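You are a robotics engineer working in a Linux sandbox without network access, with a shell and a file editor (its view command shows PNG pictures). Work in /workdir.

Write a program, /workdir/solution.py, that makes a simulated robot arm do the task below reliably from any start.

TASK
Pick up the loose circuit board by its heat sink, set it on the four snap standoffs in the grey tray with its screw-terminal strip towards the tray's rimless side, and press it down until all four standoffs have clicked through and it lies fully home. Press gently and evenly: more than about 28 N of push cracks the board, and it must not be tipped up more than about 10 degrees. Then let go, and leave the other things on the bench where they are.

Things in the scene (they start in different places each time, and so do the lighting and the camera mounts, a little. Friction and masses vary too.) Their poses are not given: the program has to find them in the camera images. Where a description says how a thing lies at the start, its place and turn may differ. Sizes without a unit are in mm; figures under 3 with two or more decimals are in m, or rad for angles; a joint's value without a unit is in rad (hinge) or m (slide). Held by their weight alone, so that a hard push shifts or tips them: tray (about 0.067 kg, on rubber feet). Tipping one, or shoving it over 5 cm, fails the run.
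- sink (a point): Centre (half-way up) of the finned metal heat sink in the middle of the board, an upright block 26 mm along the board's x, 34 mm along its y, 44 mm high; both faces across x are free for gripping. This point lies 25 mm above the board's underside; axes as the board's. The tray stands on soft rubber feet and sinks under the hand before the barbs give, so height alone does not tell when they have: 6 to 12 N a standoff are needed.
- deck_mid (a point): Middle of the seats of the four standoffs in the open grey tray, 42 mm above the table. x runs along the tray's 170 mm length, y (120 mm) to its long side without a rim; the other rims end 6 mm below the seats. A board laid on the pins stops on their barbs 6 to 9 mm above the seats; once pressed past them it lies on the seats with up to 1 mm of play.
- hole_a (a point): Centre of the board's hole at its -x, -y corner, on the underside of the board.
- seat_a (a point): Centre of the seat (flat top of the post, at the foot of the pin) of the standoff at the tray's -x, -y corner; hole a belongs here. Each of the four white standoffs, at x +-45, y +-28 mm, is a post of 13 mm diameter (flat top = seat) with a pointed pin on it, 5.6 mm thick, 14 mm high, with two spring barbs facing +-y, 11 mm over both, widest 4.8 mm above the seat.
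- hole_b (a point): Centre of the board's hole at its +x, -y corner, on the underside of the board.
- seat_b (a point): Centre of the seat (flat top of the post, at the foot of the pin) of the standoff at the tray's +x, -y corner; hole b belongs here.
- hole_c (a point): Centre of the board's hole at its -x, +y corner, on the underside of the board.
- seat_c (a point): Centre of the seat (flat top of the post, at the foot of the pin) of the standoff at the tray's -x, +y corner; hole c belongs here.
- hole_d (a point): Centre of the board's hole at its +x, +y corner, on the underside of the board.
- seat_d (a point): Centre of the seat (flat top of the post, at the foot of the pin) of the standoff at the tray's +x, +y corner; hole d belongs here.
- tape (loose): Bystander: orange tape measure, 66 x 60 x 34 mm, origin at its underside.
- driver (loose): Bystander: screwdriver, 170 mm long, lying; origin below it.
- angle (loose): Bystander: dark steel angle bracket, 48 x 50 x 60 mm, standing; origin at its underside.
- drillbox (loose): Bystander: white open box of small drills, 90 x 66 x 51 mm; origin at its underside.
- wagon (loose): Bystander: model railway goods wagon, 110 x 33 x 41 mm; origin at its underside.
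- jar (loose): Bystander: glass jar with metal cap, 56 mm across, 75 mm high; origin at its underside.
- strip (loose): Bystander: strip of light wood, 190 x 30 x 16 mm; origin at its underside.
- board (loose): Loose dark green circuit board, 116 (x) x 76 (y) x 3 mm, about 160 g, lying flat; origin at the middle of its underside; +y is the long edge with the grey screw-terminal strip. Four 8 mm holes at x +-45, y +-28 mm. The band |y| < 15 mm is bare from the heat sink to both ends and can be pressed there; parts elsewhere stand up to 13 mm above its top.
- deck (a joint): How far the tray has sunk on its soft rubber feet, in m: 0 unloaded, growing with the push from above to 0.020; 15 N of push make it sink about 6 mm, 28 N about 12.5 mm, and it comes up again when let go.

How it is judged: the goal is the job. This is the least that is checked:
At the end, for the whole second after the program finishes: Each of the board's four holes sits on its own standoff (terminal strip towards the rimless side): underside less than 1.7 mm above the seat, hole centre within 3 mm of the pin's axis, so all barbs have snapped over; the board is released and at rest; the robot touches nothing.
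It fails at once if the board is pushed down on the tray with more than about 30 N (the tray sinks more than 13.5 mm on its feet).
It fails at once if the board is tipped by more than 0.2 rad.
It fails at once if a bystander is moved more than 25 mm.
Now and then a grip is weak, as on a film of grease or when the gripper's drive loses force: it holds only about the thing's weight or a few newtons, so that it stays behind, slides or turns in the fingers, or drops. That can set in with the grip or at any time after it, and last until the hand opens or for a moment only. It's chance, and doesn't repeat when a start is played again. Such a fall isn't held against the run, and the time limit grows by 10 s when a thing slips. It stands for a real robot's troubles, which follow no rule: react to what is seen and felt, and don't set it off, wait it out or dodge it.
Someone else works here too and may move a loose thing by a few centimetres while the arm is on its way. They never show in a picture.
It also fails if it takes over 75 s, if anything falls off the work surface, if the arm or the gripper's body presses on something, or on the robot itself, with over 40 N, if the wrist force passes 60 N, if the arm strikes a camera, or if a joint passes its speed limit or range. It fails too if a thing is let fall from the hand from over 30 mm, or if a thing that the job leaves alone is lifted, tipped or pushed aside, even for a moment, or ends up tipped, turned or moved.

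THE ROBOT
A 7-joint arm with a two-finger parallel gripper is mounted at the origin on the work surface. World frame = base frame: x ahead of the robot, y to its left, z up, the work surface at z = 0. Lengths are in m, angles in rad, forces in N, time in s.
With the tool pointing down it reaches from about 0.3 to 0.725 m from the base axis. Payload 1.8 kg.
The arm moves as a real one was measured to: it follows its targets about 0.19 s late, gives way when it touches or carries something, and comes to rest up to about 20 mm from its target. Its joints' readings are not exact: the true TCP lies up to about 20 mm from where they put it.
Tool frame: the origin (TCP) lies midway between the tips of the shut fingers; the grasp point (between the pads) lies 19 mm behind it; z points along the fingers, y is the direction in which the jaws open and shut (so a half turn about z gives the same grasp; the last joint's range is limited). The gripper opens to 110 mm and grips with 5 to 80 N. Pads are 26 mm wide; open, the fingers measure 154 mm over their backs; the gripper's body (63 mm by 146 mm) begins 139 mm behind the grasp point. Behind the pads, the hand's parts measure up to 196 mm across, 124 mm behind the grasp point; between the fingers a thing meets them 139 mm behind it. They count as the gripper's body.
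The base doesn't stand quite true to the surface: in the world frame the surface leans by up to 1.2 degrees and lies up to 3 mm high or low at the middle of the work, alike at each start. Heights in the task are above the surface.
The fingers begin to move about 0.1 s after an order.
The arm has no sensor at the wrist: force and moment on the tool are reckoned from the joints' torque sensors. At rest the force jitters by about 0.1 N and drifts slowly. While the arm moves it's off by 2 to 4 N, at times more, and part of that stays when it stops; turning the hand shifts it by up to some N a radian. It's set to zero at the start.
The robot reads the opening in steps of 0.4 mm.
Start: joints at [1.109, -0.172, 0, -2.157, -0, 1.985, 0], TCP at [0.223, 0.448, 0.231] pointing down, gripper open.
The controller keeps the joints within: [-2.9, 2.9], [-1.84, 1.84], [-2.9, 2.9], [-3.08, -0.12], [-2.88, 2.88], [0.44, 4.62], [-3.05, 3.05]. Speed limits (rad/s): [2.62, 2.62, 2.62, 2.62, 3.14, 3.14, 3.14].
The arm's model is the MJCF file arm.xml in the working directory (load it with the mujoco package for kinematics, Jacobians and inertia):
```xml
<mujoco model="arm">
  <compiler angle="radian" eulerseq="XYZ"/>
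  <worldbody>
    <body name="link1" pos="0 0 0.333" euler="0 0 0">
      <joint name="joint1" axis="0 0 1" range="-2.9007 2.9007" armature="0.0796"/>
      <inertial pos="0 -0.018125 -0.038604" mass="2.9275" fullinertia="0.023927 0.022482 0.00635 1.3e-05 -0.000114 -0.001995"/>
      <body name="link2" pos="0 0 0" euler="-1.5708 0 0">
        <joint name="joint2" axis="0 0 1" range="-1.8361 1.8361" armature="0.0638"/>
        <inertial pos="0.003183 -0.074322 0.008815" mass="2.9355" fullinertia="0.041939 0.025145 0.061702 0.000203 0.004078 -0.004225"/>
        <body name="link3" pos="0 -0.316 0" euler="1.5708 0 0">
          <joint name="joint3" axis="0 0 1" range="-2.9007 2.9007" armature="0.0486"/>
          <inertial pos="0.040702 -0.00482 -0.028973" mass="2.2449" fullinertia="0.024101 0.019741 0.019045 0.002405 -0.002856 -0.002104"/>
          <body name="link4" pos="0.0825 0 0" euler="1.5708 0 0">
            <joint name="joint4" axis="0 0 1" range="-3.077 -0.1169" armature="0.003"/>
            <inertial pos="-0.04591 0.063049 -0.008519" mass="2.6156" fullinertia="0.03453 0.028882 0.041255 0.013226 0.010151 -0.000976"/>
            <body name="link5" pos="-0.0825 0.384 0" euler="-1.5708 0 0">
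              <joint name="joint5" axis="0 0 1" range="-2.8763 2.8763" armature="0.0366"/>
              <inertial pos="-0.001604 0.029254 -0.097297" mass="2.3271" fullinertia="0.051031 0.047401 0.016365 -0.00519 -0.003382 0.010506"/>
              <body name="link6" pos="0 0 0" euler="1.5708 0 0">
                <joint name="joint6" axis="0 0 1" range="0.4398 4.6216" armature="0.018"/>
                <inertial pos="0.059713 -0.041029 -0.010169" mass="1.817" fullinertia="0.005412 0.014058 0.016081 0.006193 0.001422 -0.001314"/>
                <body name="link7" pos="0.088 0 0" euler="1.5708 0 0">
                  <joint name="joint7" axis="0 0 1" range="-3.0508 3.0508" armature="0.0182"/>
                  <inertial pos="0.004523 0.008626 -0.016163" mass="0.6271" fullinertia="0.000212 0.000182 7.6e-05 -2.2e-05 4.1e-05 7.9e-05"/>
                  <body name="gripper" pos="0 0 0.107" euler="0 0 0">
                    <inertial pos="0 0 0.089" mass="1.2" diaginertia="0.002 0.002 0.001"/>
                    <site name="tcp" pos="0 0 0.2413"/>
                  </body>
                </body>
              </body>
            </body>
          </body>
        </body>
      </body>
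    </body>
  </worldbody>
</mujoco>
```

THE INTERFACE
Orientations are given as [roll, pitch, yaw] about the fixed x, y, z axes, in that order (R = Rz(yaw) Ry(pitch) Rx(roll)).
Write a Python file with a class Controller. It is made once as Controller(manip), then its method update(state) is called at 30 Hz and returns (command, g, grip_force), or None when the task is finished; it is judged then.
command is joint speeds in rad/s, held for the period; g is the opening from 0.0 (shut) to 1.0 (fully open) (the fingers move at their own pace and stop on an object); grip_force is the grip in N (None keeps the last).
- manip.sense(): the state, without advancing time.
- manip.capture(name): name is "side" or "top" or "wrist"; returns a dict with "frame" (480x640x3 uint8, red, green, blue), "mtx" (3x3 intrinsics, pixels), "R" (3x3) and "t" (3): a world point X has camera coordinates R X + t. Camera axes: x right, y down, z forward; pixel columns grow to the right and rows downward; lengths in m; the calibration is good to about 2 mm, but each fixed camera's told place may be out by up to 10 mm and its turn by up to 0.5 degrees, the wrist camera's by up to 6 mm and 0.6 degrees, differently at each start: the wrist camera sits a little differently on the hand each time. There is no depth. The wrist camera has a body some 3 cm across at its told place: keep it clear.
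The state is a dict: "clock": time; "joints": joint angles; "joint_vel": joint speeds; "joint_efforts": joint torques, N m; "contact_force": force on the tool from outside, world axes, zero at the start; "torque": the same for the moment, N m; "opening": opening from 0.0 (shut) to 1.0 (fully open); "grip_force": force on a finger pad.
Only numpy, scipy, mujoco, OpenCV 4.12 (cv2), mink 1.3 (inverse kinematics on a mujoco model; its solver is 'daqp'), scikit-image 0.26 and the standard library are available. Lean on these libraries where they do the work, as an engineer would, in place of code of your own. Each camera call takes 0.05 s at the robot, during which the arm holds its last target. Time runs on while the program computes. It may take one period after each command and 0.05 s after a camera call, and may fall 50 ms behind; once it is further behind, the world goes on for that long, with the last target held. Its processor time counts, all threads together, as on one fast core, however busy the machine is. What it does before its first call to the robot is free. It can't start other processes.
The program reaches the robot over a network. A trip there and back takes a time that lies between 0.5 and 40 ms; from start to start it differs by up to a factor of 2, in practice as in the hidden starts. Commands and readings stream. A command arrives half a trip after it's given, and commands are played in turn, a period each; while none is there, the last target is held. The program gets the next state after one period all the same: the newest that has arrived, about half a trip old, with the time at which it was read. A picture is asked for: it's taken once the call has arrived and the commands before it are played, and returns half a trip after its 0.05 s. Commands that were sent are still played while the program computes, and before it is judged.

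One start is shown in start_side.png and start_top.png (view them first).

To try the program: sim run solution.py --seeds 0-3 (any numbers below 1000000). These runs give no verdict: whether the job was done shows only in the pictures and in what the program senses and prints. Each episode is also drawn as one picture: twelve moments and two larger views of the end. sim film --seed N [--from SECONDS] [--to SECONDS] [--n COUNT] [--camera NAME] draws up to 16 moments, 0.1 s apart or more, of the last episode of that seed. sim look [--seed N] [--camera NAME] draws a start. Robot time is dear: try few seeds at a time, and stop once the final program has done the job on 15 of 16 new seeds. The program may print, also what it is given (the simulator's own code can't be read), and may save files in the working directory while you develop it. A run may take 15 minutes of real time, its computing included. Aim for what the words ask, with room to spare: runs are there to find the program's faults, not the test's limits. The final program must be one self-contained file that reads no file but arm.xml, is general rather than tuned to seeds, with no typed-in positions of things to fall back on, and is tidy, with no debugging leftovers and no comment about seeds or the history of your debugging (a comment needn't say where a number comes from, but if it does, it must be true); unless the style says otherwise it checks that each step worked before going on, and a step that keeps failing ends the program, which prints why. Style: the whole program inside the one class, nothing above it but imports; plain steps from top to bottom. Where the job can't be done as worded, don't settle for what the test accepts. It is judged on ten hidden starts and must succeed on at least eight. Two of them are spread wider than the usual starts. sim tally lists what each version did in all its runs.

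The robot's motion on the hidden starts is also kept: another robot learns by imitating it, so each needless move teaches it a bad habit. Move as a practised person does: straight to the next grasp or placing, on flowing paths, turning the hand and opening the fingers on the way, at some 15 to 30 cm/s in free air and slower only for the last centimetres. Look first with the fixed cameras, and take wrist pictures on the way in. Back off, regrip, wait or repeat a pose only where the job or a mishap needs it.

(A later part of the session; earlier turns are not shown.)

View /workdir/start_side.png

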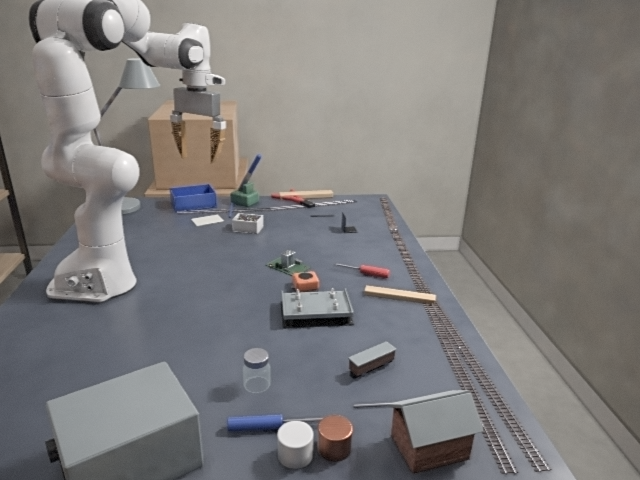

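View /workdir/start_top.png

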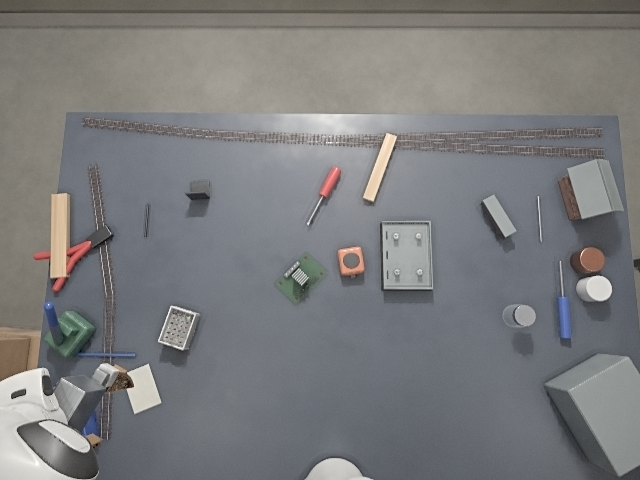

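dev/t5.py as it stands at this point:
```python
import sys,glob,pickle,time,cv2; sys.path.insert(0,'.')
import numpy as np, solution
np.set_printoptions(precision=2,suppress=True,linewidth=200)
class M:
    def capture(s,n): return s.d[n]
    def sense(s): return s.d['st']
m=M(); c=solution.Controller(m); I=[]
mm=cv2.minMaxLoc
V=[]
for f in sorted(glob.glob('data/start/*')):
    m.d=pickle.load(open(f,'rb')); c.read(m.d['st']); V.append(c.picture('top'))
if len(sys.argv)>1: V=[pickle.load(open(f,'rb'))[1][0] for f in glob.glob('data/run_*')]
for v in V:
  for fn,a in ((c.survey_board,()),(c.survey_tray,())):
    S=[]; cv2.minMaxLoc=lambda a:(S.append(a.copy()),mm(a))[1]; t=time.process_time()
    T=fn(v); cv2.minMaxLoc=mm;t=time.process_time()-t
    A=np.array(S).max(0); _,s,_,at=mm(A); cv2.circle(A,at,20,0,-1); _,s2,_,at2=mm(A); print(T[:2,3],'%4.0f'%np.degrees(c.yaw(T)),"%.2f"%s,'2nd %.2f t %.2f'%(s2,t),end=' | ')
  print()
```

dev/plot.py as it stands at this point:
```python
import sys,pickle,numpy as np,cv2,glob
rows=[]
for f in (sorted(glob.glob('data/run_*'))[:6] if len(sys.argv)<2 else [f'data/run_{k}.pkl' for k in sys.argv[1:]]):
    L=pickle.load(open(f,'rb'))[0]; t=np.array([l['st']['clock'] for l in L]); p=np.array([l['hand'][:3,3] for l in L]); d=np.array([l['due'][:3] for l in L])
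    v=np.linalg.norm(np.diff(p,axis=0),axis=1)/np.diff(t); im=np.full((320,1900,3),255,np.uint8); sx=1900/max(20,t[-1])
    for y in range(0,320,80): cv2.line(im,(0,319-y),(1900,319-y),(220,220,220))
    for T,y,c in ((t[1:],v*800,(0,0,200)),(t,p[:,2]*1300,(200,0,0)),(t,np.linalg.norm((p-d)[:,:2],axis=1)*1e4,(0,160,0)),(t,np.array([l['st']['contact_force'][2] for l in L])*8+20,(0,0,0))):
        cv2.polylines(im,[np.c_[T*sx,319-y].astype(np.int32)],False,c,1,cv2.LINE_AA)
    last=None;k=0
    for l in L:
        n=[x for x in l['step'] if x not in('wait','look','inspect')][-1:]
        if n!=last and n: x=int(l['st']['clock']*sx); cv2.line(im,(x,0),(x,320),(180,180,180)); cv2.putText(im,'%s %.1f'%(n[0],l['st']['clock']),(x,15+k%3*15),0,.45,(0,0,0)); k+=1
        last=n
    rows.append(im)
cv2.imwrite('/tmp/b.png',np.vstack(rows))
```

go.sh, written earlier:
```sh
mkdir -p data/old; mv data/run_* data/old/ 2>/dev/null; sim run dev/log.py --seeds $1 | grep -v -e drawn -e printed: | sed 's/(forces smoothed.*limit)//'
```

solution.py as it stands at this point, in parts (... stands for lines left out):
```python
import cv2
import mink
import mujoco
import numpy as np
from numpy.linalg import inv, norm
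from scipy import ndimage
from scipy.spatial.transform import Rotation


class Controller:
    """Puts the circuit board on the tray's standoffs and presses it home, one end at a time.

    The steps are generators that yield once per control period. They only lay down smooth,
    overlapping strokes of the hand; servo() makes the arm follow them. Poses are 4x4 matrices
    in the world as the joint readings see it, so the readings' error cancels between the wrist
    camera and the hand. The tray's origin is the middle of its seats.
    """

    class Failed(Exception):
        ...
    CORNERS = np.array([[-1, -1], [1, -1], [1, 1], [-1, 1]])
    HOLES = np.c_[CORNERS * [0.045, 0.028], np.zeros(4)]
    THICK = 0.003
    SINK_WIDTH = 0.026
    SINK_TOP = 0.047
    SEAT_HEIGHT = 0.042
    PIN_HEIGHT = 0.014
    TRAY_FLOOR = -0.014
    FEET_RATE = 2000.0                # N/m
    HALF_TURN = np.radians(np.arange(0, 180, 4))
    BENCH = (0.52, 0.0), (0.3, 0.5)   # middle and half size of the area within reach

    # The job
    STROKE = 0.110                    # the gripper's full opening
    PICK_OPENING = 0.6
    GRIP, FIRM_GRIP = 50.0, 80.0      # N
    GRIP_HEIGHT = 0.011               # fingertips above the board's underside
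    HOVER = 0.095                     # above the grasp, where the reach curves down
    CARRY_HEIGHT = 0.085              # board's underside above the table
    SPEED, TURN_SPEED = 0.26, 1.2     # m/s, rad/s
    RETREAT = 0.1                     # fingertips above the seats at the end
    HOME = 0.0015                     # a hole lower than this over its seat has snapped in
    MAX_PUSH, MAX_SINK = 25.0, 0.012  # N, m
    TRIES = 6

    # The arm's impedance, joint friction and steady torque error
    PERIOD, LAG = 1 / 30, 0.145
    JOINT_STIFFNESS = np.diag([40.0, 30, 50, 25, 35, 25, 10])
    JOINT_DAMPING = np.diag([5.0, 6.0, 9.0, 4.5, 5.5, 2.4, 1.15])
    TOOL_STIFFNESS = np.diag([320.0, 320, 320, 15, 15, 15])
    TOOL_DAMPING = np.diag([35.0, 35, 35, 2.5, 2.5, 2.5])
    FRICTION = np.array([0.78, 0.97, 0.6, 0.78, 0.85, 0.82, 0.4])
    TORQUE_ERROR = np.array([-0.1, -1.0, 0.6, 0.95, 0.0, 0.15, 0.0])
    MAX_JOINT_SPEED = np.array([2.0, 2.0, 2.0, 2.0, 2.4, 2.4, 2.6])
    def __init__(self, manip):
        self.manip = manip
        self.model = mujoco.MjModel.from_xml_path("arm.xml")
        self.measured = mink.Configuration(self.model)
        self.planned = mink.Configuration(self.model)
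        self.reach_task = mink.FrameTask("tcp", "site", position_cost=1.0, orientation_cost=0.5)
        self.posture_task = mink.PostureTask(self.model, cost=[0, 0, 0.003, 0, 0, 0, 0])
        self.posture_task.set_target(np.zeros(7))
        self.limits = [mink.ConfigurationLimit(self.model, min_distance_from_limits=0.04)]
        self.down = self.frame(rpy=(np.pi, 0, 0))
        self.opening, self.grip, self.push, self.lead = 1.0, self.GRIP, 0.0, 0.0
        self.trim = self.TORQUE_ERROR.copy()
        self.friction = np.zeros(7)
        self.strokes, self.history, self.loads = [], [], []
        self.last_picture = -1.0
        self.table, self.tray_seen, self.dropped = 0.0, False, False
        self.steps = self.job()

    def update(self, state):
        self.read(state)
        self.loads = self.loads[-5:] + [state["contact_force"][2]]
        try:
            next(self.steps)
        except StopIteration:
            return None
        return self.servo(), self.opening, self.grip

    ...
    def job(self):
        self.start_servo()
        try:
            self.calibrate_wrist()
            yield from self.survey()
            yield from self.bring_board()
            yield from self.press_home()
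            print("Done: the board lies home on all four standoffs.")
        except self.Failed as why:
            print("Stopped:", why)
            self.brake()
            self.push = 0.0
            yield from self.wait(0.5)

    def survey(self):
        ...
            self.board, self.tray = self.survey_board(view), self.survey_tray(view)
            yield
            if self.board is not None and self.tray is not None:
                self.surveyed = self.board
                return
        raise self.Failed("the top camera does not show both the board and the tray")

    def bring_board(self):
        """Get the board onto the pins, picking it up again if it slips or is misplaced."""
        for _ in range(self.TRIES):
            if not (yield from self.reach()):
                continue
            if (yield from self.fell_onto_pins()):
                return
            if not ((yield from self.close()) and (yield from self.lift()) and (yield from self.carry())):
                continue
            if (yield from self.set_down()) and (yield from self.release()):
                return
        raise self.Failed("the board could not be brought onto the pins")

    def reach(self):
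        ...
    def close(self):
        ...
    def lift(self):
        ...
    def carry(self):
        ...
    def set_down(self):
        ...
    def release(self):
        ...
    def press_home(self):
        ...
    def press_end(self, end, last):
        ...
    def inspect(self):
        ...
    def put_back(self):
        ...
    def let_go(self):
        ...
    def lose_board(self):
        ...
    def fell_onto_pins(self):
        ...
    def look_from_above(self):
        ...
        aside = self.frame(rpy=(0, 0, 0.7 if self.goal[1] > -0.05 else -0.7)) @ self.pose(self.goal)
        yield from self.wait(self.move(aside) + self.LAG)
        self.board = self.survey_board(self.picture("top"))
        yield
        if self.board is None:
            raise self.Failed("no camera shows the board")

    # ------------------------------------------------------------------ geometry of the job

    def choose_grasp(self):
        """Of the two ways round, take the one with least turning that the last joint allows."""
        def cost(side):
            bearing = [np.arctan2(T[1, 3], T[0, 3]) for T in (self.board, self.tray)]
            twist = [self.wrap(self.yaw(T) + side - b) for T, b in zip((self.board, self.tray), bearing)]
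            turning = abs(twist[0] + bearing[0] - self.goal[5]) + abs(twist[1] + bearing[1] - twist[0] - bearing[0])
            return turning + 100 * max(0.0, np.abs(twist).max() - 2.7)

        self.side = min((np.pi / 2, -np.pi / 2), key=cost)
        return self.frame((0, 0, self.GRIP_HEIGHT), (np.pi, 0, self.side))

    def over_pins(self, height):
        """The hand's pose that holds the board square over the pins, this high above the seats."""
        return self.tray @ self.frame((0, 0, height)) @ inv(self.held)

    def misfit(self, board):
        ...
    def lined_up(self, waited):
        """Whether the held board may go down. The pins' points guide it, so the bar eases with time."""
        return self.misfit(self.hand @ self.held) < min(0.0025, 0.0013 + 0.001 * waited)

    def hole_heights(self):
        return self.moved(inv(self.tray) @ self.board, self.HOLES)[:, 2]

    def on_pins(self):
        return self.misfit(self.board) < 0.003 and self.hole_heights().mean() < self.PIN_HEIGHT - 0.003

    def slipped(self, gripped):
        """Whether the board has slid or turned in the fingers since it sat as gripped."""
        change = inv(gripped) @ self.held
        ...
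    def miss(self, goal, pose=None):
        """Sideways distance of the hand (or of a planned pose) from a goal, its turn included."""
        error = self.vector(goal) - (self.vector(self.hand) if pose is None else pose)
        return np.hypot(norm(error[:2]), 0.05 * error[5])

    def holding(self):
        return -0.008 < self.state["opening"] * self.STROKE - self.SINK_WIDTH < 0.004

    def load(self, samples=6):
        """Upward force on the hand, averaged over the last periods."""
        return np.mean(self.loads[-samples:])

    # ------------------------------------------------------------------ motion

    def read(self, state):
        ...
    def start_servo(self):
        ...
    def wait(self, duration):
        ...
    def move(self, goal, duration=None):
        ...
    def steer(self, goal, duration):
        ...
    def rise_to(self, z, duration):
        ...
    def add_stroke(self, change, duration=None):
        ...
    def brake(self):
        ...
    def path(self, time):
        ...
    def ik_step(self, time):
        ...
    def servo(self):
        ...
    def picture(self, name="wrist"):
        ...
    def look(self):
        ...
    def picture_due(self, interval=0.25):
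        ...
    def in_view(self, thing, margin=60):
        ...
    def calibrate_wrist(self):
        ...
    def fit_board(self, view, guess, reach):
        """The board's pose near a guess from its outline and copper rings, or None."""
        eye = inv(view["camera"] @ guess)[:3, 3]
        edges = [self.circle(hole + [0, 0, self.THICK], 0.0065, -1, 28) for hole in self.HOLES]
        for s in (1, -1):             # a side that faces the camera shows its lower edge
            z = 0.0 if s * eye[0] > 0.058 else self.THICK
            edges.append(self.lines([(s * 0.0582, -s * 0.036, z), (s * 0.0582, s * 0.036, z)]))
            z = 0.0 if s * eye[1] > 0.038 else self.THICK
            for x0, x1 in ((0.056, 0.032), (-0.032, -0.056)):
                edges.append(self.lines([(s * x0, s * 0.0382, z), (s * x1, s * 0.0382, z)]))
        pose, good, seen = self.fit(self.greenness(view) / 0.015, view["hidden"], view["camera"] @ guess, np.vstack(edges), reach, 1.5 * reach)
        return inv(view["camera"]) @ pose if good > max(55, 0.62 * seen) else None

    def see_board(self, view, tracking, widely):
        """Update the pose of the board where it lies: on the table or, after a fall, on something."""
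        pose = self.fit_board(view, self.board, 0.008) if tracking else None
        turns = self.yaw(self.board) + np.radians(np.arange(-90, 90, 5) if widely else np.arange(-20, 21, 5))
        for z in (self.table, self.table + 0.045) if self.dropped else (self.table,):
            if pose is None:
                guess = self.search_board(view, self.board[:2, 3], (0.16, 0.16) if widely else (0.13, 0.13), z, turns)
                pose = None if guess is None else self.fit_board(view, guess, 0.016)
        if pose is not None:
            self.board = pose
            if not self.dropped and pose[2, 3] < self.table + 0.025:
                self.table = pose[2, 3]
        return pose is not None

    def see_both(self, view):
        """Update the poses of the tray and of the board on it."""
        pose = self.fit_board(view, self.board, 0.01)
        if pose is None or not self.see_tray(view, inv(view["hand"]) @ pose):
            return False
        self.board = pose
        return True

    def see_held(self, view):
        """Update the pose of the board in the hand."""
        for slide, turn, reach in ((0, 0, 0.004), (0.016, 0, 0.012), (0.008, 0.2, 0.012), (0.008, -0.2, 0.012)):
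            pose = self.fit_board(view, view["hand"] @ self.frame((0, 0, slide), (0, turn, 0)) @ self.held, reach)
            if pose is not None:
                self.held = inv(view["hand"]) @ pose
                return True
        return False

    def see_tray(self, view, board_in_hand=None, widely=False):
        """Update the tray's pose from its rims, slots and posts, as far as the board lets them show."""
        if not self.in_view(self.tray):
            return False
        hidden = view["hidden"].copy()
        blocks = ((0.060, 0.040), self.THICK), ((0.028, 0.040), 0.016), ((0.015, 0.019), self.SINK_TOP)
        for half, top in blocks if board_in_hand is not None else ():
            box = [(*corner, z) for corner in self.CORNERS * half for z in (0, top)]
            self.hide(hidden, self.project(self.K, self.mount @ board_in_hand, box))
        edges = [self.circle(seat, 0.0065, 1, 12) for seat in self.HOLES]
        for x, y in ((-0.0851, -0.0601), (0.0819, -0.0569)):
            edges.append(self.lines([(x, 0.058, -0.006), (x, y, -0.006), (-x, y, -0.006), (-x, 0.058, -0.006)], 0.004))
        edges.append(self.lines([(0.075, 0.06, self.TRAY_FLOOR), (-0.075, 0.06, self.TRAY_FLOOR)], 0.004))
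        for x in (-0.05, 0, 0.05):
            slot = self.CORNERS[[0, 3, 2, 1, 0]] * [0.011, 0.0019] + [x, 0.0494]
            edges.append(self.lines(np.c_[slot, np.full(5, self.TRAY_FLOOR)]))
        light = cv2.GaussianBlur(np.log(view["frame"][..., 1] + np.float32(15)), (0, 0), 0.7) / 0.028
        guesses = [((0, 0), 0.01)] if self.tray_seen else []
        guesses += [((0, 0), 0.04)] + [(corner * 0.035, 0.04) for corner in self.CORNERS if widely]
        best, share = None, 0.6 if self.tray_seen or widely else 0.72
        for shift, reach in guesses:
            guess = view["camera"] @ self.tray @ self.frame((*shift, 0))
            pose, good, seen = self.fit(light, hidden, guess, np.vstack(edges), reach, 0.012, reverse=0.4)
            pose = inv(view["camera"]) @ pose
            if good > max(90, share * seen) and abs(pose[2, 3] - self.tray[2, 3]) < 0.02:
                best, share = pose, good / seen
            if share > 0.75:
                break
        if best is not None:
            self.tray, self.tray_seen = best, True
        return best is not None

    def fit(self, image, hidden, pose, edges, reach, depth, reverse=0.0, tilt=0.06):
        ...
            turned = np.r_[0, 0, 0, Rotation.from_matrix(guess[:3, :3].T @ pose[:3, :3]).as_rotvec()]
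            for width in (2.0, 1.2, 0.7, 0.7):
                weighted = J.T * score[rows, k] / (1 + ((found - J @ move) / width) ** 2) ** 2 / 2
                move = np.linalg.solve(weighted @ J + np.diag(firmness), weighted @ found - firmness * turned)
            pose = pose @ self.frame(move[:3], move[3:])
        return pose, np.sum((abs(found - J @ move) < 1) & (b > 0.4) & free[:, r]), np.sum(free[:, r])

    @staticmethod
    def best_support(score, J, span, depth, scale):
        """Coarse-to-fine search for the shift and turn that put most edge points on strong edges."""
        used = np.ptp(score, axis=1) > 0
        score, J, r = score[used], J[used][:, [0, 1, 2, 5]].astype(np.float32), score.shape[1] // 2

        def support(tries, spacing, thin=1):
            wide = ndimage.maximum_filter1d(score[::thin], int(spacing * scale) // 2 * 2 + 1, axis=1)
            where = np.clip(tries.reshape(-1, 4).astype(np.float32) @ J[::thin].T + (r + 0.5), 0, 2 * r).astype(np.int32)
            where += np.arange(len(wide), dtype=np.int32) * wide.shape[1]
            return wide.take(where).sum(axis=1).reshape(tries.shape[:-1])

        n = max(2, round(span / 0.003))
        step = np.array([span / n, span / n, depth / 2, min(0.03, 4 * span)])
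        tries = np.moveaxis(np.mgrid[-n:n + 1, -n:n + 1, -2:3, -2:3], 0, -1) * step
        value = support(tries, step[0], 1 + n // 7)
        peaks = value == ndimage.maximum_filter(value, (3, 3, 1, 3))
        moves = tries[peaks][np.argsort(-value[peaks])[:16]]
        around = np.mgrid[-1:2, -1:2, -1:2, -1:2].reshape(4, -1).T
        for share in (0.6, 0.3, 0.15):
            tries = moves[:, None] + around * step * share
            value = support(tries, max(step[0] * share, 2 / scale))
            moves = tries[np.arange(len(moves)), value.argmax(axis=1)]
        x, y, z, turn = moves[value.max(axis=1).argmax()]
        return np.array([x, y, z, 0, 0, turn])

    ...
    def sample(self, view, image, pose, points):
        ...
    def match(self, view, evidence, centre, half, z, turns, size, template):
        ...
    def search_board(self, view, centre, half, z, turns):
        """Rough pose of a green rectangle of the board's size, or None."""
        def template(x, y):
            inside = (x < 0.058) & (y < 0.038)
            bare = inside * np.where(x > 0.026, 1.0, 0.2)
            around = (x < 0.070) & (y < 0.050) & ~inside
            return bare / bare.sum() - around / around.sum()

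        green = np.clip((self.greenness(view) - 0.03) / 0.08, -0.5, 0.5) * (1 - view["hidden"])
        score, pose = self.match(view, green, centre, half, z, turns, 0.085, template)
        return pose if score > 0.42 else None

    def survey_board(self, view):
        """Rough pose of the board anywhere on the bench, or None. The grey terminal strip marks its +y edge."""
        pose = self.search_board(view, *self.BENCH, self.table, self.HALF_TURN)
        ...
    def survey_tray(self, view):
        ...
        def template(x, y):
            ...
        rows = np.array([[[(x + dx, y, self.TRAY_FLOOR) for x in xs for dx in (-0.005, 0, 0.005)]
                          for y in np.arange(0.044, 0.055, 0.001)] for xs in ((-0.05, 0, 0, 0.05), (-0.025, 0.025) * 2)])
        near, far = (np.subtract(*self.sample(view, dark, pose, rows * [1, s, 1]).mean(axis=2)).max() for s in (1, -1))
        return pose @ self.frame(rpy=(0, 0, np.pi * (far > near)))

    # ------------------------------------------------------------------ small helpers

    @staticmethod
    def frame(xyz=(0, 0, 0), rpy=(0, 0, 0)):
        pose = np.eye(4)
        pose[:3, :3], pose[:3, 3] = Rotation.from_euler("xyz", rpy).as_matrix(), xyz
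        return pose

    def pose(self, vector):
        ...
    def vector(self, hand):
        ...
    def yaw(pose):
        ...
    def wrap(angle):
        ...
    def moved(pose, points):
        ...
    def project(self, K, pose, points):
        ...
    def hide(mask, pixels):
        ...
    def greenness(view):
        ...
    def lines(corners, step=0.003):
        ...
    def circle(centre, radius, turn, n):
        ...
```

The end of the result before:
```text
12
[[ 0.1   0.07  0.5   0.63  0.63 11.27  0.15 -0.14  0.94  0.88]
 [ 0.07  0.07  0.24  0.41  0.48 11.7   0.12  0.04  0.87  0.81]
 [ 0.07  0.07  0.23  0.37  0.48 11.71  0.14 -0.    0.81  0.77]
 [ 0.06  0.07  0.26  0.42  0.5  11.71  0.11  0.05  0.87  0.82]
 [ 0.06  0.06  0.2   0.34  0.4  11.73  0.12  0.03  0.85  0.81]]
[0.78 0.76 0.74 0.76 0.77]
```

```bash
cd /workdir; cat > dev/b3.py <<'E'
import sys,glob,pickle,time,cv2; sys.path[:0]=['.','dev']
import numpy as np,solution; from numpy.linalg import inv
from multiprocessing import Pool
np.set_printoptions(precision=2,suppress=True,linewidth=200)
def gr(view):
    r,g,b=(c.astype(np.float32) for c in cv2.split(view['frame'])); return cv2.GaussianBlur((g-.7*r-.3*b)/120,(0,0),.8)
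def go(a):
  ring,off=a; out=[]
  for f in glob.glob('data/old/run_*'):
    L,P,F,M,M0=pickle.load(open(f,'rb')); c=solution.Controller(None); c.mount,c.told_mount,c.K=M,M0,P[1]['K']; of=c.fit; c.greenness=gr
    c.circle=lambda ce,r,t,n: solution.Controller.circle(ce,ring,t,n)
    def fit(im,h,p,E,*a,**k):
        E=E.copy(); e=E[112:]; e[:,0]+=off*e[:,4]; e[:,1]-=off*e[:,3]
        x=of(im,h,p,E,*a,**k); y=of(im,h,x[0],E[:112],0.,0.); out.append((x[1]/x[2],y[1]/y[2],(inv(x[0])@y[0])[2,3]*1e3)); return x
    c.fit=fit
    for i,k,reach,g,T,good,seen,E in F[1::3]:
        if k=='board' and seen>140 and good>.75*seen and T[2,3]<.3: c.fit_board(P[i],inv(P[i]['camera'])@T,.004)
  return a,len(out),np.mean(out,0),np.min(out,0)
with Pool(4) as p:
    for r in p.map(go,[(r,o) for r in(.0061,.0063,.0065) for o in(-.0004,-.0002,0,.0002)]): print(*r)
E
OMP_NUM_THREADS=1 python dev/b3.py
```

```text
(0.0061, -0.0004) 46 [ 0.98  0.97 -0.2 ] [ 0.83  0.81 -0.44]
(0.0061, -0.0002) 46 [0.97 0.97 0.23] [ 0.83  0.81 -0.01]
(0.0061, 0) 46 [0.92 0.97 0.65] [0.82 0.81 0.35]
(0.0061, 0.0002) 46 [0.83 0.97 0.9 ] [0.74 0.81 0.38]
(0.0063, -0.0004) 46 [ 0.99  0.98 -0.28] [ 0.83  0.81 -0.63]
(0.0063, -0.0002) 46 [0.98 0.98 0.09] [ 0.84  0.82 -0.16]
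(0.0063, 0) 46 [0.95 0.98 0.39] [0.82 0.82 0.23]
(0.0063, 0.0002) 46 [0.86 0.98 0.56] [0.71 0.82 0.33]
(0.0065, -0.0004) 46 [ 0.89  0.82 -0.89] [ 0.73  0.62 -1.73]
(0.0065, -0.0002) 46 [ 0.87  0.83 -0.19] [ 0.73  0.69 -0.75]
(0.0065, 0) 46 [0.84 0.83 0.35] [ 0.69  0.69 -0.2 ]
(0.0065, 0.0002) 46 [0.79 0.83 0.73] [0.64 0.69 0.19]
```

```bash
cd /workdir; python - <<'E'
s=open('solution.py').read()
def rep(a,b):
    global s
    assert s.count(a)==1,(a,s.count(a)); s=s.replace(a,b)
def between(a,b,new):
    global s
    i=s.index(a); j=s.index(b,i); s=s[:i]+new+s[j:]
rep("Puts the circuit board on the tray's standoffs and presses it home, one end at a time.\n","""Puts the circuit board on the tray's standoffs and presses it home.

    All four barbs at once can need more push than the board bears, so the hand keeps hold of
    the heat sink and rocks the board a little under a moderate push: one end clicks, then the other.
""")
rep("    FEET_RATE = 2000.0                # N/m\n","    FEET_RATE, FEET_PRELOAD = 2000.0, 3.0     # N/m, N\n")
rep("    GRIP, FIRM_GRIP = 50.0, 80.0      # N\n","    GRIP, WEAK_GRIP = 75.0, 35.0      # N\n")
rep("    MAX_PUSH, MAX_SINK = 25.0, 0.012  # N, m\n","    PUSH, MAX_PUSH = 16.0, 24.5       # N\n")
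rep("HOME = 0.0015 ","HOME = 0.0016 ")
rep("self.opening, self.grip, self.push, self.lead = 1.0, self.GRIP, 0.0, 0.0","self.opening, self.push, self.lead = 1.0, 0.0, 0.0")
rep("self.opening, self.grip\n","self.opening, self.GRIP\n")
rep("self.tray_seen, self.dropped =","self.tray_seen, self.lifted =")
rep("""            yield from self.bring_board()
            yield from self.press_home()
""","""            yield from self.fit_board_to_tray()
""")
between("    def bring_board(self):","    # ------------------------------------------------------------------ geometry",'''    def fit_board_to_tray(self):
        """After a mishap the steps start again from the reach, leaving out what is already done."""
        for _ in range(self.TRIES):
            if not (yield from self.reach()):
                continue
            placed = self.misfit(self.board) < 0.02 and self.see_both(self.picture()) and self.on_pins()
            if not (yield from self.close()):
                continue
            if not placed and not ((yield from self.lift()) and (yield from self.carry()) and (yield from self.set_down())):
                continue
            if (yield from self.press()) and (yield from self.release()):
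                return
        raise self.Failed(f"the board is not home after {self.TRIES} tries")

    def reach(self):
        """Bring the open fingers round the heat sink, steered by the wrist camera."""
        self.side = self.choose_side()
        hover = self.HOVER
        if self.miss(self.grasp(0)) < 0.012:
            hover, self.opening = 0.0, self.PICK_OPENING
        elif self.hand[2, 3] < self.board[2, 3] + self.HOVER - 0.02:
            yield from self.wait(self.rise_to(self.board[2, 3] + self.HOVER, 0.8) - 0.2)
        arrival = self.now + self.move(self.grasp(hover))
        seen, self.unloaded = -1.0, self.load()
        while True:
            if self.now > arrival - 1.0:
                self.opening = self.PICK_OPENING
            if self.picture_due() and (self.in_view(self.board) or self.now > arrival):
                if self.see_board((yield from self.look()), widely=self.now > arrival):
                    seen = self.now
                    if not hover and self.miss(self.grasp(0), self.goal) > 0.012:
                        print("The board has moved: reaching again.")
                        self.brake()
                        return False
                    self.steer(self.grasp(hover), arrival - self.now)
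            elif self.picture_due() and not self.tray_seen and self.in_view(self.tray, margin=130):
                self.see_tray((yield from self.look()))

            fresh = self.now - seen < 0.45
            if hover and fresh and self.miss(self.grasp(hover), self.path(self.now)) < 0.025:
                hover, self.unloaded = 0.0, self.load()
                arrival = self.now + self.move(self.grasp(0), 1.1)
            elif not hover and self.felt() > 12:
                print("The fingers met something on the way down.")
                self.brake()
                yield from self.wait(self.rise_to(self.hand[2, 3] + 0.06, 0.7))
                return False
            elif not hover and fresh and self.now > arrival + (-0.1 if self.miss(self.grasp(0)) < 0.003 else 0.6):
                return True
            elif self.now > max(arrival, seen) + 1.0:
                print("The wrist camera does not show the board.")
                yield from self.look_from_above()
                return False
            yield

    def close(self):
        """Close on the heat sink and note how the board sits in the hand."""
        self.opening, self.unloaded = 0.0, self.load()
        deadline = self.now + 0.9
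        while self.now < deadline:
            if self.holding() and not self.weak():
                self.held = inv(self.hand) @ self.board
                if not self.see_held(self.picture()):
                    break
                self.board = self.hand @ self.held
                return True
            yield
        print("The fingers have no firm hold on the heat sink: gripping again.")
        yield from self.let_go()
        return False

    def lift(self):
        """Start the lift, and make sure that the board comes along."""
        gripped, weak = self.held, 0
        height = max(self.table + self.CARRY_HEIGHT, self.board[2, 3] + 0.04)
        until = self.now + 0.42 * self.rise_to(self.hand[2, 3] + height - self.board[2, 3], 0.95)
        while self.now < until and weak < 4:
            weak += self.weak()
            yield
        if self.see_held((yield from self.look())) and not self.slipped(gripped) and not self.weak():
            self.lifted = True
            return True
        print("The grip gave way at the lift: gripping again.")
        yield from self.put_back()
        return False

    def carry(self):
        """Bring the holes just above the pins, following any movement of the board in the fingers."""
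        if not self.tray_seen:        # the top camera's error at the board is a hint to that at the tray
            hint = 0.6 * np.clip((self.board - self.surveyed)[:2, 3], -0.03, 0.03)
            self.tray = self.frame((*(self.tray[:2, 3] + hint), self.table + self.SEAT_HEIGHT), (0, 0, self.yaw(self.tray)))
            self.surveyed = self.board
        high, low = self.CARRY_HEIGHT - self.SEAT_HEIGHT, self.PIN_HEIGHT + 0.005
        height, seen = high, -1.0
        arrival = self.now + self.move(self.over_pins(height))
        while True:
            if self.picture_due():
                view = yield from self.look()
                board_seen = self.see_held(view) and self.holding()
                if self.see_tray(view, self.held, widely=self.now > arrival) and board_seen:
                    seen = self.now
                if self.holding():
                    self.steer(self.over_pins(height), arrival - self.now)
            if not self.holding():
                yield from self.lose_board()
                return False
            fresh = self.now - seen < 0.4
            if height == high and fresh and self.miss(self.over_pins(low), self.path(self.now)) < 0.025:
                height = low
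                arrival = self.now + self.move(self.over_pins(height), 0.7)
            elif height == low and fresh and self.now > arrival - 0.15 and self.lined_up(self.now - arrival):
                return True
            elif self.now > arrival + 5:
                raise self.Failed("the board could not be lined up with the pins")
            yield

    def set_down(self):
        """Lower the board until the barbs carry it."""
        self.unloaded = self.load()
        for _ in range(self.TRIES):
            arrival = self.now + self.move(self.over_pins(0.007), 0.6) + 0.1
            while self.now < arrival and self.felt() < 5:
                yield
            self.brake()
            view = self.picture()
            if not self.holding():
                yield from self.lose_board()
                return False
            self.see_gripped(view)
            if self.on_pins():
                return True
            print("The holes missed the pins: lining up again.")
            yield from self.wait(self.move(self.over_pins(self.PIN_HEIGHT + 0.005), 0.6) + self.LAG)
            self.see_gripped(self.picture())
            yield from self.wait(self.move(self.over_pins(self.PIN_HEIGHT + 0.005), 0.4) + self.LAG)
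        raise self.Failed("the board does not go onto the pins")

    def press(self):
        """Push and lean onto each end in turn until the camera sees its holes on their seats."""
        rest, gripped, heights = self.tray, self.held, self.end_heights()
        planned = self.vector(self.hand)
        wanted, unfelt, sound = self.PUSH, 0.0, not self.weak() and abs(self.held[2, 3] - self.GRIP_HEIGHT) < 0.012

        def lean(angle, duration):
            nonlocal planned
            board = rest @ self.frame((0, 0, (heights[1] + heights[-1]) / 2), (0, angle, 0))
            before, planned = planned, self.vector(board @ inv(gripped))
            return self.now + self.add_stroke((planned - before) * [0, 0, 1, 1, 1, 0], duration)

        for end in [end for end in (1, -1) if heights[end] > 0.001 and sound] or [1]:
            heights[end], extra = 0.0, 0.015
            slope = heights[-end] / 0.09
            arrival = lean(end * (slope + extra), 1.3)
            while sound:
                more = np.clip(3 * (wanted - unfelt - self.felt()), -30, 20) * self.PERIOD
                self.push = max(0.01, self.push + more)
                self.goal[2] -= more / self.FEET_RATE
                if self.picture_due(0.2) and self.see_gripped((yield from self.look())):
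                    borne = self.FEET_PRELOAD + self.FEET_RATE * (rest[2, 3] - self.tray[2, 3])
                    unfelt = max(0.0, borne - self.felt()) if borne > 12 else 0.0
                    if self.end_heights()[end] < 0.0006 or self.now > arrival + 2.2:
                        break
                    if self.now > arrival:
                        wanted, extra = min(wanted + 2.5, self.MAX_PUSH), min(extra + 0.008, 0.045)
                        lean(end * (slope + extra), 0.4)
                sound = not self.weak() and not self.slipped(gripped) and self.now < arrival + 3
                yield

        self.brake()
        while self.push > 0:
            self.push = max(0.0, self.push - 70 * self.PERIOD)
            self.goal[2] = self.hand[2, 3] + 0.001
            yield
        self.tray, self.board = rest, rest @ inv(self.tray) @ self.board
        if not sound:
            print("The grip gave way under the push: gripping again.")
            yield from self.let_go()
        return sound

    def release(self):
        """Open the hand and rise, checking on the way that all four holes lie on their seats."""
        self.opening = 1.0
        yield from self.wait(0.15)
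        arrival = self.now + self.rise_to(self.tray[2, 3] + self.RETREAT, 1.1) + self.LAG
        yield from self.wait(0.3)
        while self.now < arrival:
            if self.picture_due() and self.see_both((yield from self.look())) and self.is_home():
                yield from self.wait(arrival - self.now)
                return True
            if self.hole_heights().max() > 2 * self.HOME:
                break
            yield
        print("The board is not home yet: pressing again.")
        self.brake()
        return False

    # ------------------------------------------------------------------ mishaps

    def put_back(self):
        """Lower a slipping board to where it lay, and open the fingers."""
        self.brake()
        arrival = self.now + self.rise_to((self.board @ inv(self.held))[2, 3], 0.6) + self.LAG
        while self.now < arrival and self.holding() and self.felt() < 8:
            yield
        self.brake()
        yield from self.let_go()

    def let_go(self):
        self.opening = self.PICK_OPENING
        yield from self.wait(0.35)

    def lose_board(self):
        """Stop, and look for the board below the hand."""
        print("The board fell from the fingers.")
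        last = self.hand @ self.held
        self.board = self.frame((*last[:2, 3], self.table), (0, 0, self.yaw(last)))
        self.brake()
        self.opening = 1.0
        yield from self.wait(self.rise_to(self.table + 0.15, 0.8) + self.LAG)
        found = self.see_board(self.picture(), widely=True)
        yield
        if not found:
            yield from self.look_from_above()

    def look_from_above(self):
        """Swing the arm out of the top camera's way and find the board again."""
        self.brake()
        yield from self.wait(self.rise_to(self.table + 0.2, 0.9) - 0.3)
        aside = self.frame(rpy=(0, 0, 0.7 if self.goal[1] > -0.05 else -0.7)) @ self.pose(self.goal)
        yield from self.wait(self.move(aside) + self.LAG)
        self.board = self.surveyed = self.survey_board(self.picture("top"))
        yield
        if self.board is None:
            raise self.Failed("no camera shows the board")

''')
rep("fit_board_to_tray(self)","install(self)"); rep("self.fit_board_to_tray()","self.install()")
rep("def choose_grasp(self):","def choose_side(self):")
rep("""        self.side = min((np.pi / 2, -np.pi / 2), key=cost)
        return self.frame((0, 0, self.GRIP_HEIGHT), (np.pi, 0, self.side))
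""","""        return min((np.pi / 2, -np.pi / 2), key=cost)

    def grasp(self, hover):
        \"\"\"The hand's pose this far above its grip on the heat sink.\"\"\"
        return self.board @ self.frame((0, 0, self.GRIP_HEIGHT + hover), (np.pi, 0, self.side))
""")
rep("    def on_pins(self):",'''    def end_heights(self):
        return {end: self.hole_heights()[self.CORNERS[:, 0] == end].mean() for end in (1, -1)}

    def is_home(self):
        return self.on_pins() and self.hole_heights().max() < self.HOME

    def on_pins(self):''')
rep("    def load(self, samples=6):",'''    def weak(self):
        return self.state["grip_force"] < self.WEAK_GRIP

    def felt(self):
        """The push on the hand since it last hung free."""
        return self.load(2) - self.unloaded

    def load(self, samples=6):''')
rep("[0, 0, self.THICK], 0.0065,","[0, 0, self.THICK], 0.0062,"); s=s.replace("0.0582","0.058").replace("0.0382","0.038")
rep("""        edges = [self.circle(hole +""","""        if "chroma" not in view:
            view["chroma"] = cv2.GaussianBlur(view["frame"] @ np.float32([-0.4, 0.57, -0.17]), (0, 0), 0.8)
        edges = [self.circle(hole +""")
rep("self.fit(self.greenness(view) / 0.015,","self.fit(view[\"chroma\"],")
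between("    def see_board(","    def see_both",'''    def see_board(self, view, widely):
        """Update the pose of the board where it lies: on the table or, after a fall, aslant on something."""
        pose = self.fit_board(view, self.board, 0.008)
        turns = self.yaw(self.board) + np.radians(np.arange(-90, 90, 5) if widely else np.arange(-20, 21, 5))
        anyhow = self.lifted and widely
        tilts = [(0, 0)] + [size * np.array(way) for size in (0.25, 0.5) for way in ((1, 0), (-1, 0), (0, 1), (0, -1)) if anyhow]
        for z in (0.0, 0.025, 0.05) if anyhow else (0.0,):
            guess = None if pose is not None else self.search_board(view, self.board[:2, 3], (0.14, 0.14), self.table + z, turns)
            for tilt in tilts if z else tilts[:1]:
                if guess is not None and pose is None:
                    pose = self.fit_board(view, guess @ self.frame(rpy=(*tilt, 0)), 0.016)
        if pose is not None:
            self.board = pose
            if not self.lifted:
                self.table = pose[2, 3]
        return pose is not None

''')
rep("    def see_held(self, view):",'''    def see_gripped(self, view):
        """Update the poses of the tray and of the board in the hand."""
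        seen = self.see_held(view)
        self.board = view["hand"] @ self.held
        return self.see_tray(view, self.held) and seen

    def see_held(self, view):''')
rep("""        guesses = [((0, 0), 0.01)] if self.tray_seen else []
        guesses += [((0, 0), 0.04)] + [(corner * 0.035, 0.04) for corner in self.CORNERS if widely]
""","""        guesses = [((0, 0), 0.013 if self.tray_seen else 0.04)]
        guesses += [(shift, 0.04) for shift in ((0, 0), *self.CORNERS * 0.035) if widely]
""")
rep("support(tries, step[0], 1 + n // 7)","support(tries, step[0], max(1, len(score) * n * n // 12000))")
rep("""        green = np.clip((self.greenness(view) - 0.03) / 0.08, -0.5, 0.5) * (1 - view["hidden"])
""","""        r, g, b = (channel.astype(np.float32) for channel in cv2.split(cv2.blur(view["frame"], (3, 3))))
        green = np.clip(((g - np.maximum(r, b)) / (g + 20) - 0.03) / 0.08, -0.5, 0.5) * (1 - view["hidden"])
""")
between("    @staticmethod\n    def greenness","    @staticmethod\n    def lines","")
open('solution.py','w').write(s)
d=open('dev/log.py').read()
i=d.index("    def see_both")
d=d[:i]+'''    def note(s,r,v): s.L[-1]['both']=(r,s.hole_heights(),s.tray[2,3],s.felt(),np.r_[s.held[:3,3],-(np.linalg.inv(s.tray)@v['hand'])[2,1]*np.sign(s.side)],s.misfit(s.board),s.now); return r
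    def see_both(s,v): return s.note(super().see_both(v),v)
    def see_gripped(s,v): return s.note(super().see_gripped(v),v)
'''
open('dev/log.py','w').write(d)
E
cat > dev/all.sh <<'E'
for f in data/run_*; do k=${f#data/run_}; echo $k; python dev/show.py ${k%.pkl} $1; done
E
OMP_NUM_THREADS=1 python dev/t5.py | cut -c1-32 | paste - - - -; sh dev/go.sh 4-7; sh dev/all.sh b; python dev/plot.py
```

View /tmp/b.png

```text
[ 0.51 -0.09]  -24 0.86 2nd 0.34	[0.51 0.26]  -28 0.81 2nd 0.34 t	[0.5 0.1] -128 0.79 2nd 0.34 t 0	[ 0.57 -0.1 ] -120 0.84 2nd 0.33
[0.48 0.14]   -8 0.85 2nd 0.33 t	[ 0.5  -0.17]   64 0.80 2nd 0.34	[0.52 0.15]   48 0.76 2nd 0.34 t	[0.58 0.26]  -84 0.79 2nd 0.34 t
[ 0.58 -0.05]   68 0.84 2nd 0.33	[ 0.48 -0.13]   52 0.81 2nd 0.33	[ 0.63 -0.15]  -60 0.79 2nd 0.35	[0.44 0.2 ]  -60 0.81 2nd 0.33 t
[0.45 0.22]   32 0.81 2nd 0.36 t	[ 0.53 -0.13]  140 0.82 2nd 0.34	[ 0.57 -0.12]  -92 0.81 2nd 0.33	[ 0.54 -0.26]   -4 0.74 2nd 0.31
[0.59 0.16]  -28 0.82 2nd 0.34 t	[ 0.59 -0.3 ]   96 0.80 2nd 0.34	[ 0.46 -0.07]    4 0.80 2nd 0.32	[0.52 0.19]   84 0.80 2nd 0.34 t
seed 4: ran (13.23 s, 0.33 s of it while the program computed)
  peaks : {'wrist_N': 14.68, 'joint_speed': 0.51}
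    Done: the board lies home on all four standoffs.
    log 102_-100
seed 5: ran (15.01 s, 0.33 s of it while the program computed)
  peaks : {'wrist_N': 22.51, 'joint_speed': 0.25}
    Done: the board lies home on all four standoffs.
    log -94_111
seed 6: ran (13.27 s, 0.33 s of it while the program computed)
  peaks : {'wrist_N': 15.5, 'joint_speed': 0.23}
    Done: the board lies home on all four standoffs.
    log 259_-211
seed 7: ran (14.3 s, 0.32 s of it while the program computed)
  peaks : {'wrist_N': 15.69, 'joint_speed': 0.3}
    Done: the board lies home on all four standoffs.
    log -103_207
4 run
-103_207.pkl
8.92 True [7.7 7.4 7.5 7.9] z 50.0 F -0.6 push 0.0 [-1.1 -0.5 11.2 -2.1] misfit 0.6
9.23 True [7.2 6.6 6.9 7.4] z 49.9 F 2.9 push 5.3 [-1.1 -0.5 11.3  1.1] misfit 0.7
9.55 True [7.4 5.3 5.7 7.8] z 47.4 F 10.9 push 10.0 [-1.1 -0.4 11.2 20.7] misfit 0.9
9.87 True [ 9.7  3.7  4.  10.1] z 44.5 F 14.6 push 11.4 [-1.1 -0.3 11.2 65.1] misfit 1.0
10.15 True [ 7.3 -0.4 -0.3  7.4] z 43.4 F 16.0 push 12.0 [-1.1 -0.3 11.1 87.9] misfit 0.7
10.47 True [ 7.5 -0.5 -0.4  7.6] z 43.7 F 14.1 push 13.4 [-1.1 -0.3 11.2 90.9] misfit 0.8
10.75 True [ 6.5 -0.1 -0.3  6.4] z 43.2 F 16.8 push 12.4 [-1.1 -0.4 11.1 71.7] misfit 0.8
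11.07 True [ 0.9 -0.3 -0.5  0.7] z 44.3 F 14.2 push 12.6 [-1.1 -0.3 10.9 19.1] misfit 0.7
11.38 True [-0.   0.9  1.   0. ] z 43.9 F 16.6 push 12.5 [ -1.1  -0.6  11.  -18.5] misfit 0.4
12.13 True [-0.3 -0.3  0.2  0.2] z 50.3 F 0.9 push 0.0 [ -1.1  -0.6  11.  -30.8] misfit 0.3
-94_111.pkl
8.03 True [7.8 7.9 8.  7.8] z 43.5 F 2.1 push 0.0 [ 1.5  0.6 10.6  4. ] misfit 0.5
8.35 True [7.7 7.6 7.7 7.7] z 43.5 F 4.1 push 5.3 [ 1.5  0.7 10.5  5.5] misfit 0.5
8.63 True [8.2 6.8 7.  8.4] z 40.9 F 9.9 push 9.3 [ 1.5  0.7 10.5 21. ] misfit 0.5
8.95 True [6.7 0.9 1.  6.8] z 38.7 F 12.6 push 11.6 [ 1.4  0.7 10.4 73.8] misfit 0.9
9.23 True [9.  0.9 0.9 9. ] z 37.1 F 17.5 push 11.6 [  1.3   0.8  10.4 101.4] misfit 1.5
9.55 True [9.6 0.9 0.8 9.5] z 37.1 F 17.8 push 10.2 [  1.3   0.8  10.4 108. ] misfit 1.6
9.87 True [9.7 0.9 0.9 9.7] z 37.6 F 16.5 push 10.8 [  1.3   0.8  10.4 108.9] misfit 1.6
10.16 True [10.3  0.9  0.9 10.3] z 37.2 F 15.4 push 14.4 [  1.3   0.8  10.4 116.5] misfit 1.7
10.47 True [10.8  0.9  0.7 10.7] z 34.5 F 20.5 push 17.5 [  1.3   0.8  10.3 124.4] misfit 1.8
10.76 True [11.3  0.5  0.3 11.2] z 33.3 F 22.7 push 18.9 [  1.3   0.9  10.3 134.4] misfit 2.0
11.07 True [11.6  0.6  0.4 11.4] z 32.6 F 25.0 push 18.3 [  1.3   0.9  10.3 137.6] misfit 2.0
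11.36 True [9.  0.7 0.6 8.9] z 33.1 F 23.3 push 18.7 [  1.2   0.8  10.3 107.5] misfit 1.6
11.68 True [5.1 1.5 1.1 4.8] z 33.2 F 24.4 push 18.9 [ 1.3  0.7 10.2 48.7] misfit 0.8
11.99 True [ 0.1  1.2  1.  -0.2] z 34.0 F 22.6 push 20.0 [ 1.2  0.7 10.2 -5. ] misfit 0.9
12.84 True [-0.2 -0.2  0.3  0.2] z 44.0 F 2.2 push 0.0 [ 1.2  0.7 10.2 -3. ] misfit 1.2
102_-100.pkl
7.88 True [8.  7.1 7.4 8.3] z 43.2 F -0.1 push 0.0 [-1.9 -0.  11.6  9.6] misfit 0.7
8.20 True [7.4 6.9 7.3 7.8] z 43.0 F 3.1 push 5.3 [-1.9 -0.  11.6  6.2] misfit 0.7
8.48 True [8.2 6.2 6.5 8.5] z 40.4 F 9.5 push 9.3 [-1.9  0.  11.5 25.4] misfit 0.8
8.80 True [10.3  4.9  5.2 10.5] z 37.1 F 14.8 push 11.8 [-1.9  0.1 11.4 66.3] misfit 0.8
9.12 True [8.2 0.  0.4 8.6] z 36.6 F 15.6 push 11.8 [ -1.9   0.1  11.5 102.1] misfit 1.5
9.40 True [ 8.5 -0.1  0.4  9. ] z 37.1 F 16.0 push 11.6 [ -1.8   0.1  11.6 105.9] misfit 1.5
9.72 True [6.7 0.1 0.6 7.2] z 36.9 F 16.0 push 11.0 [-1.8  0.1 11.6 83.5] misfit 1.6
10.00 True [3.9 0.9 1.4 4.5] z 37.0 F 16.1 push 11.5 [-1.8 -0.1 11.5 38.6] misfit 0.8
10.32 True [-1.   0.7  1.1 -0.6] z 37.4 F 16.1 push 12.0 [ -1.8  -0.1  11.5 -14.3] misfit 0.8
11.07 True [-0.6 -0.5  0.3  0.2] z 43.6 F 1.1 push 0.0 [ -1.8  -0.1  11.5 -18.6] misfit 1.0
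259_-211.pkl
7.95 True [7.4 7.2 7.5 7.7] z 41.3 F 1.2 push 0.0 [ 0.   0.1 11.3 -1.4] misfit 0.6
8.23 True [7.3 7.1 7.4 7.5] z 41.2 F 2.9 push 4.7 [ 0.   0.1 11.3 -0.5] misfit 0.5
8.55 True [7.7 6.7 6.7 7.8] z 38.7 F 8.9 push 9.3 [-0.   0.2 11.3  8.6] misfit 0.6
8.87 True [10.3  5.1  5.  10.2] z 35.8 F 15.1 push 11.5 [-0.   0.2 11.3 54.7] misfit 1.0
9.15 True [ 7.9 -0.1  0.1  8.1] z 34.5 F 15.7 push 13.2 [ 0.1  0.3 11.1 90.6] misfit 1.0
9.47 True [ 8.3 -0.3  0.   8.6] z 34.8 F 15.2 push 12.9 [ 0.1  0.3 11.2 95.6] misfit 1.1
9.76 True [6.7 0.  0.3 7. ] z 34.8 F 16.4 push 12.3 [ 0.1  0.2 11.2 73.5] misfit 0.9
10.07 True [ 1.9 -0.3 -0.2  2. ] z 36.2 F 15.8 push 12.7 [ 0.   0.3 11.1 25.9] misfit 1.3
10.36 True [-0.   0.2  0.3  0.1] z 35.6 F 15.7 push 12.0 [  0.1   0.1  11.  -11.4] misfit 1.3
11.11 True [-0.5 -0.4  0.3  0.2] z 41.6 F 0.7 push 0.0 [  0.1   0.1  11.  -21.7] misfit 1.4
```

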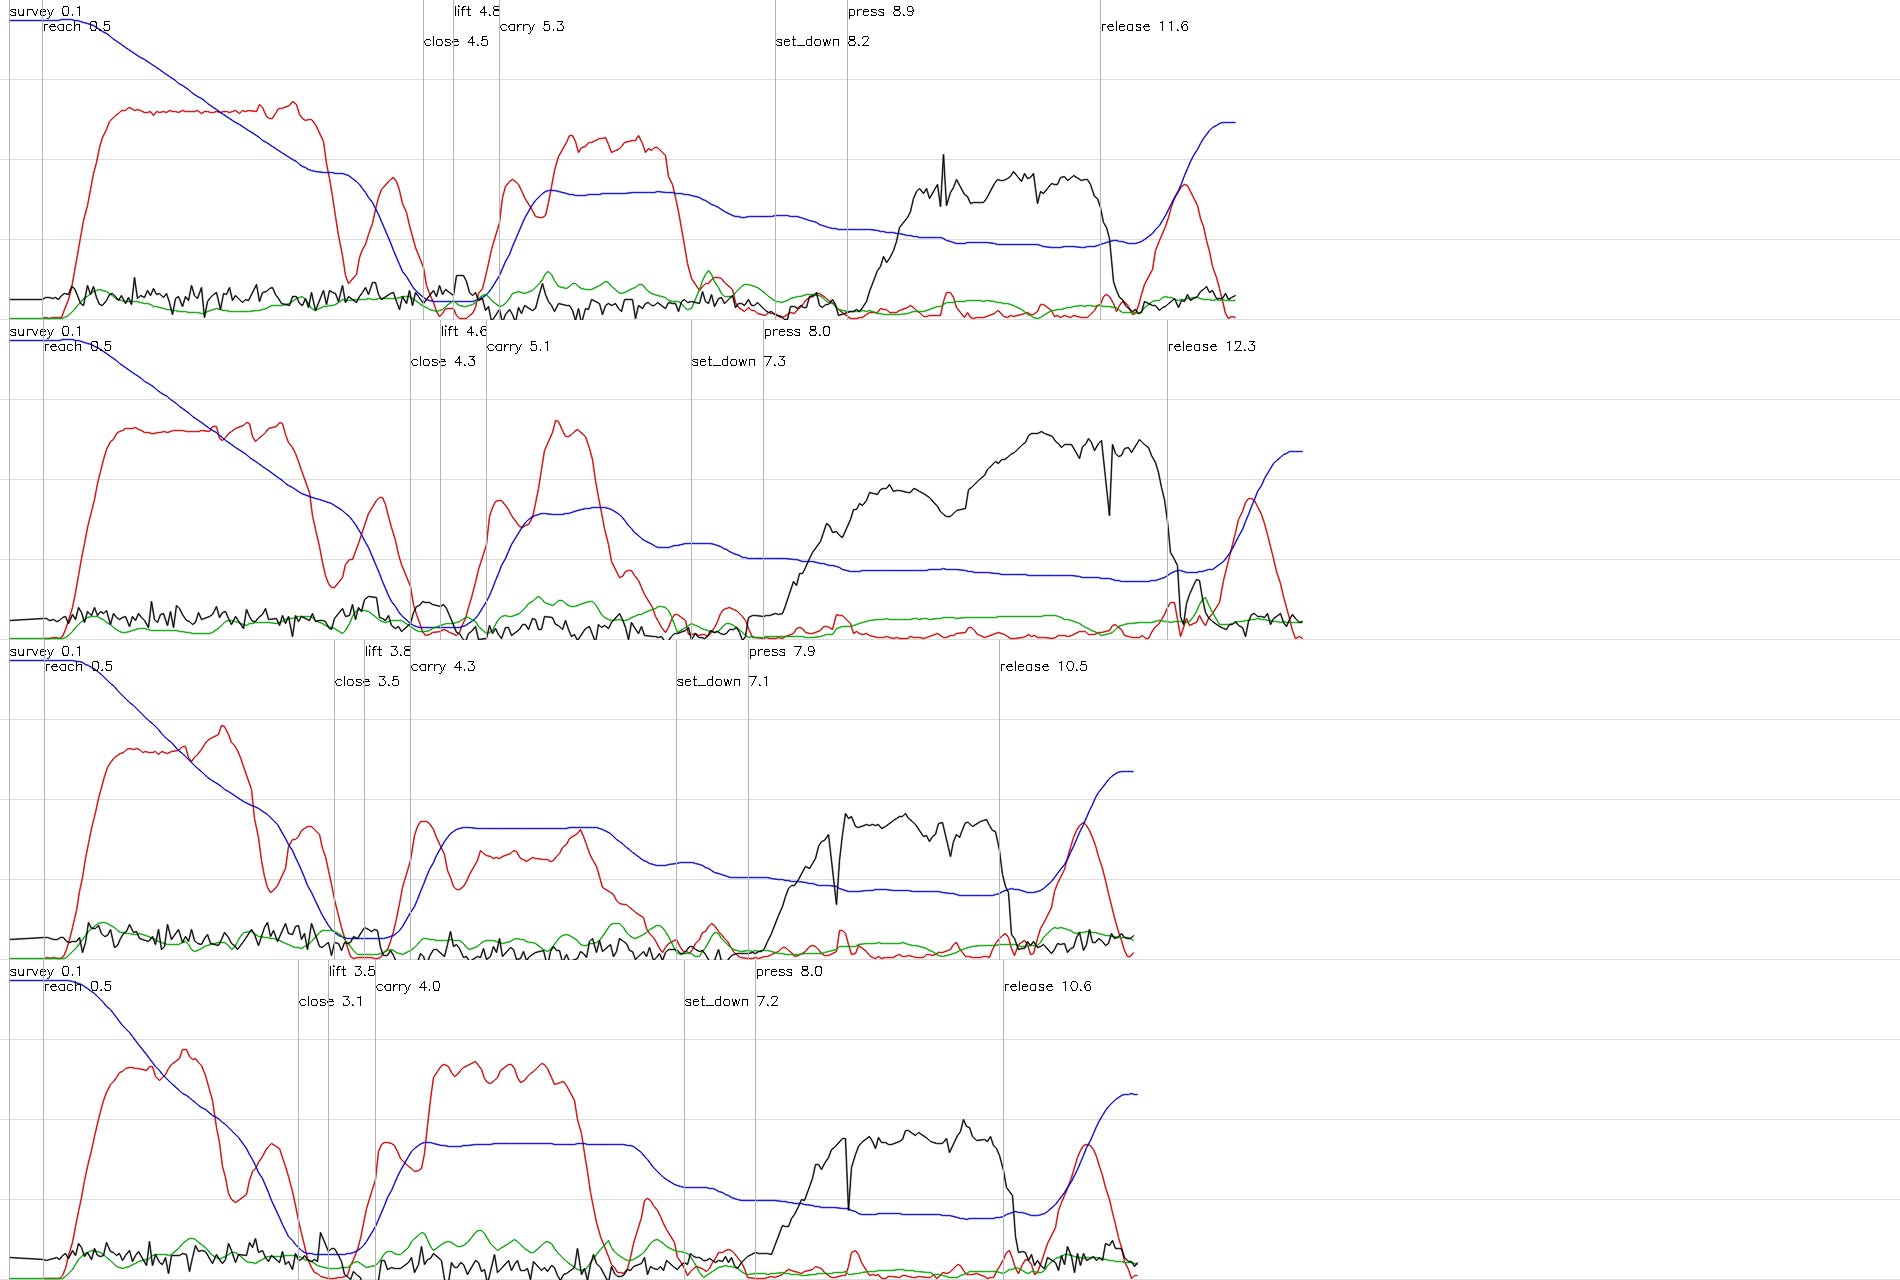

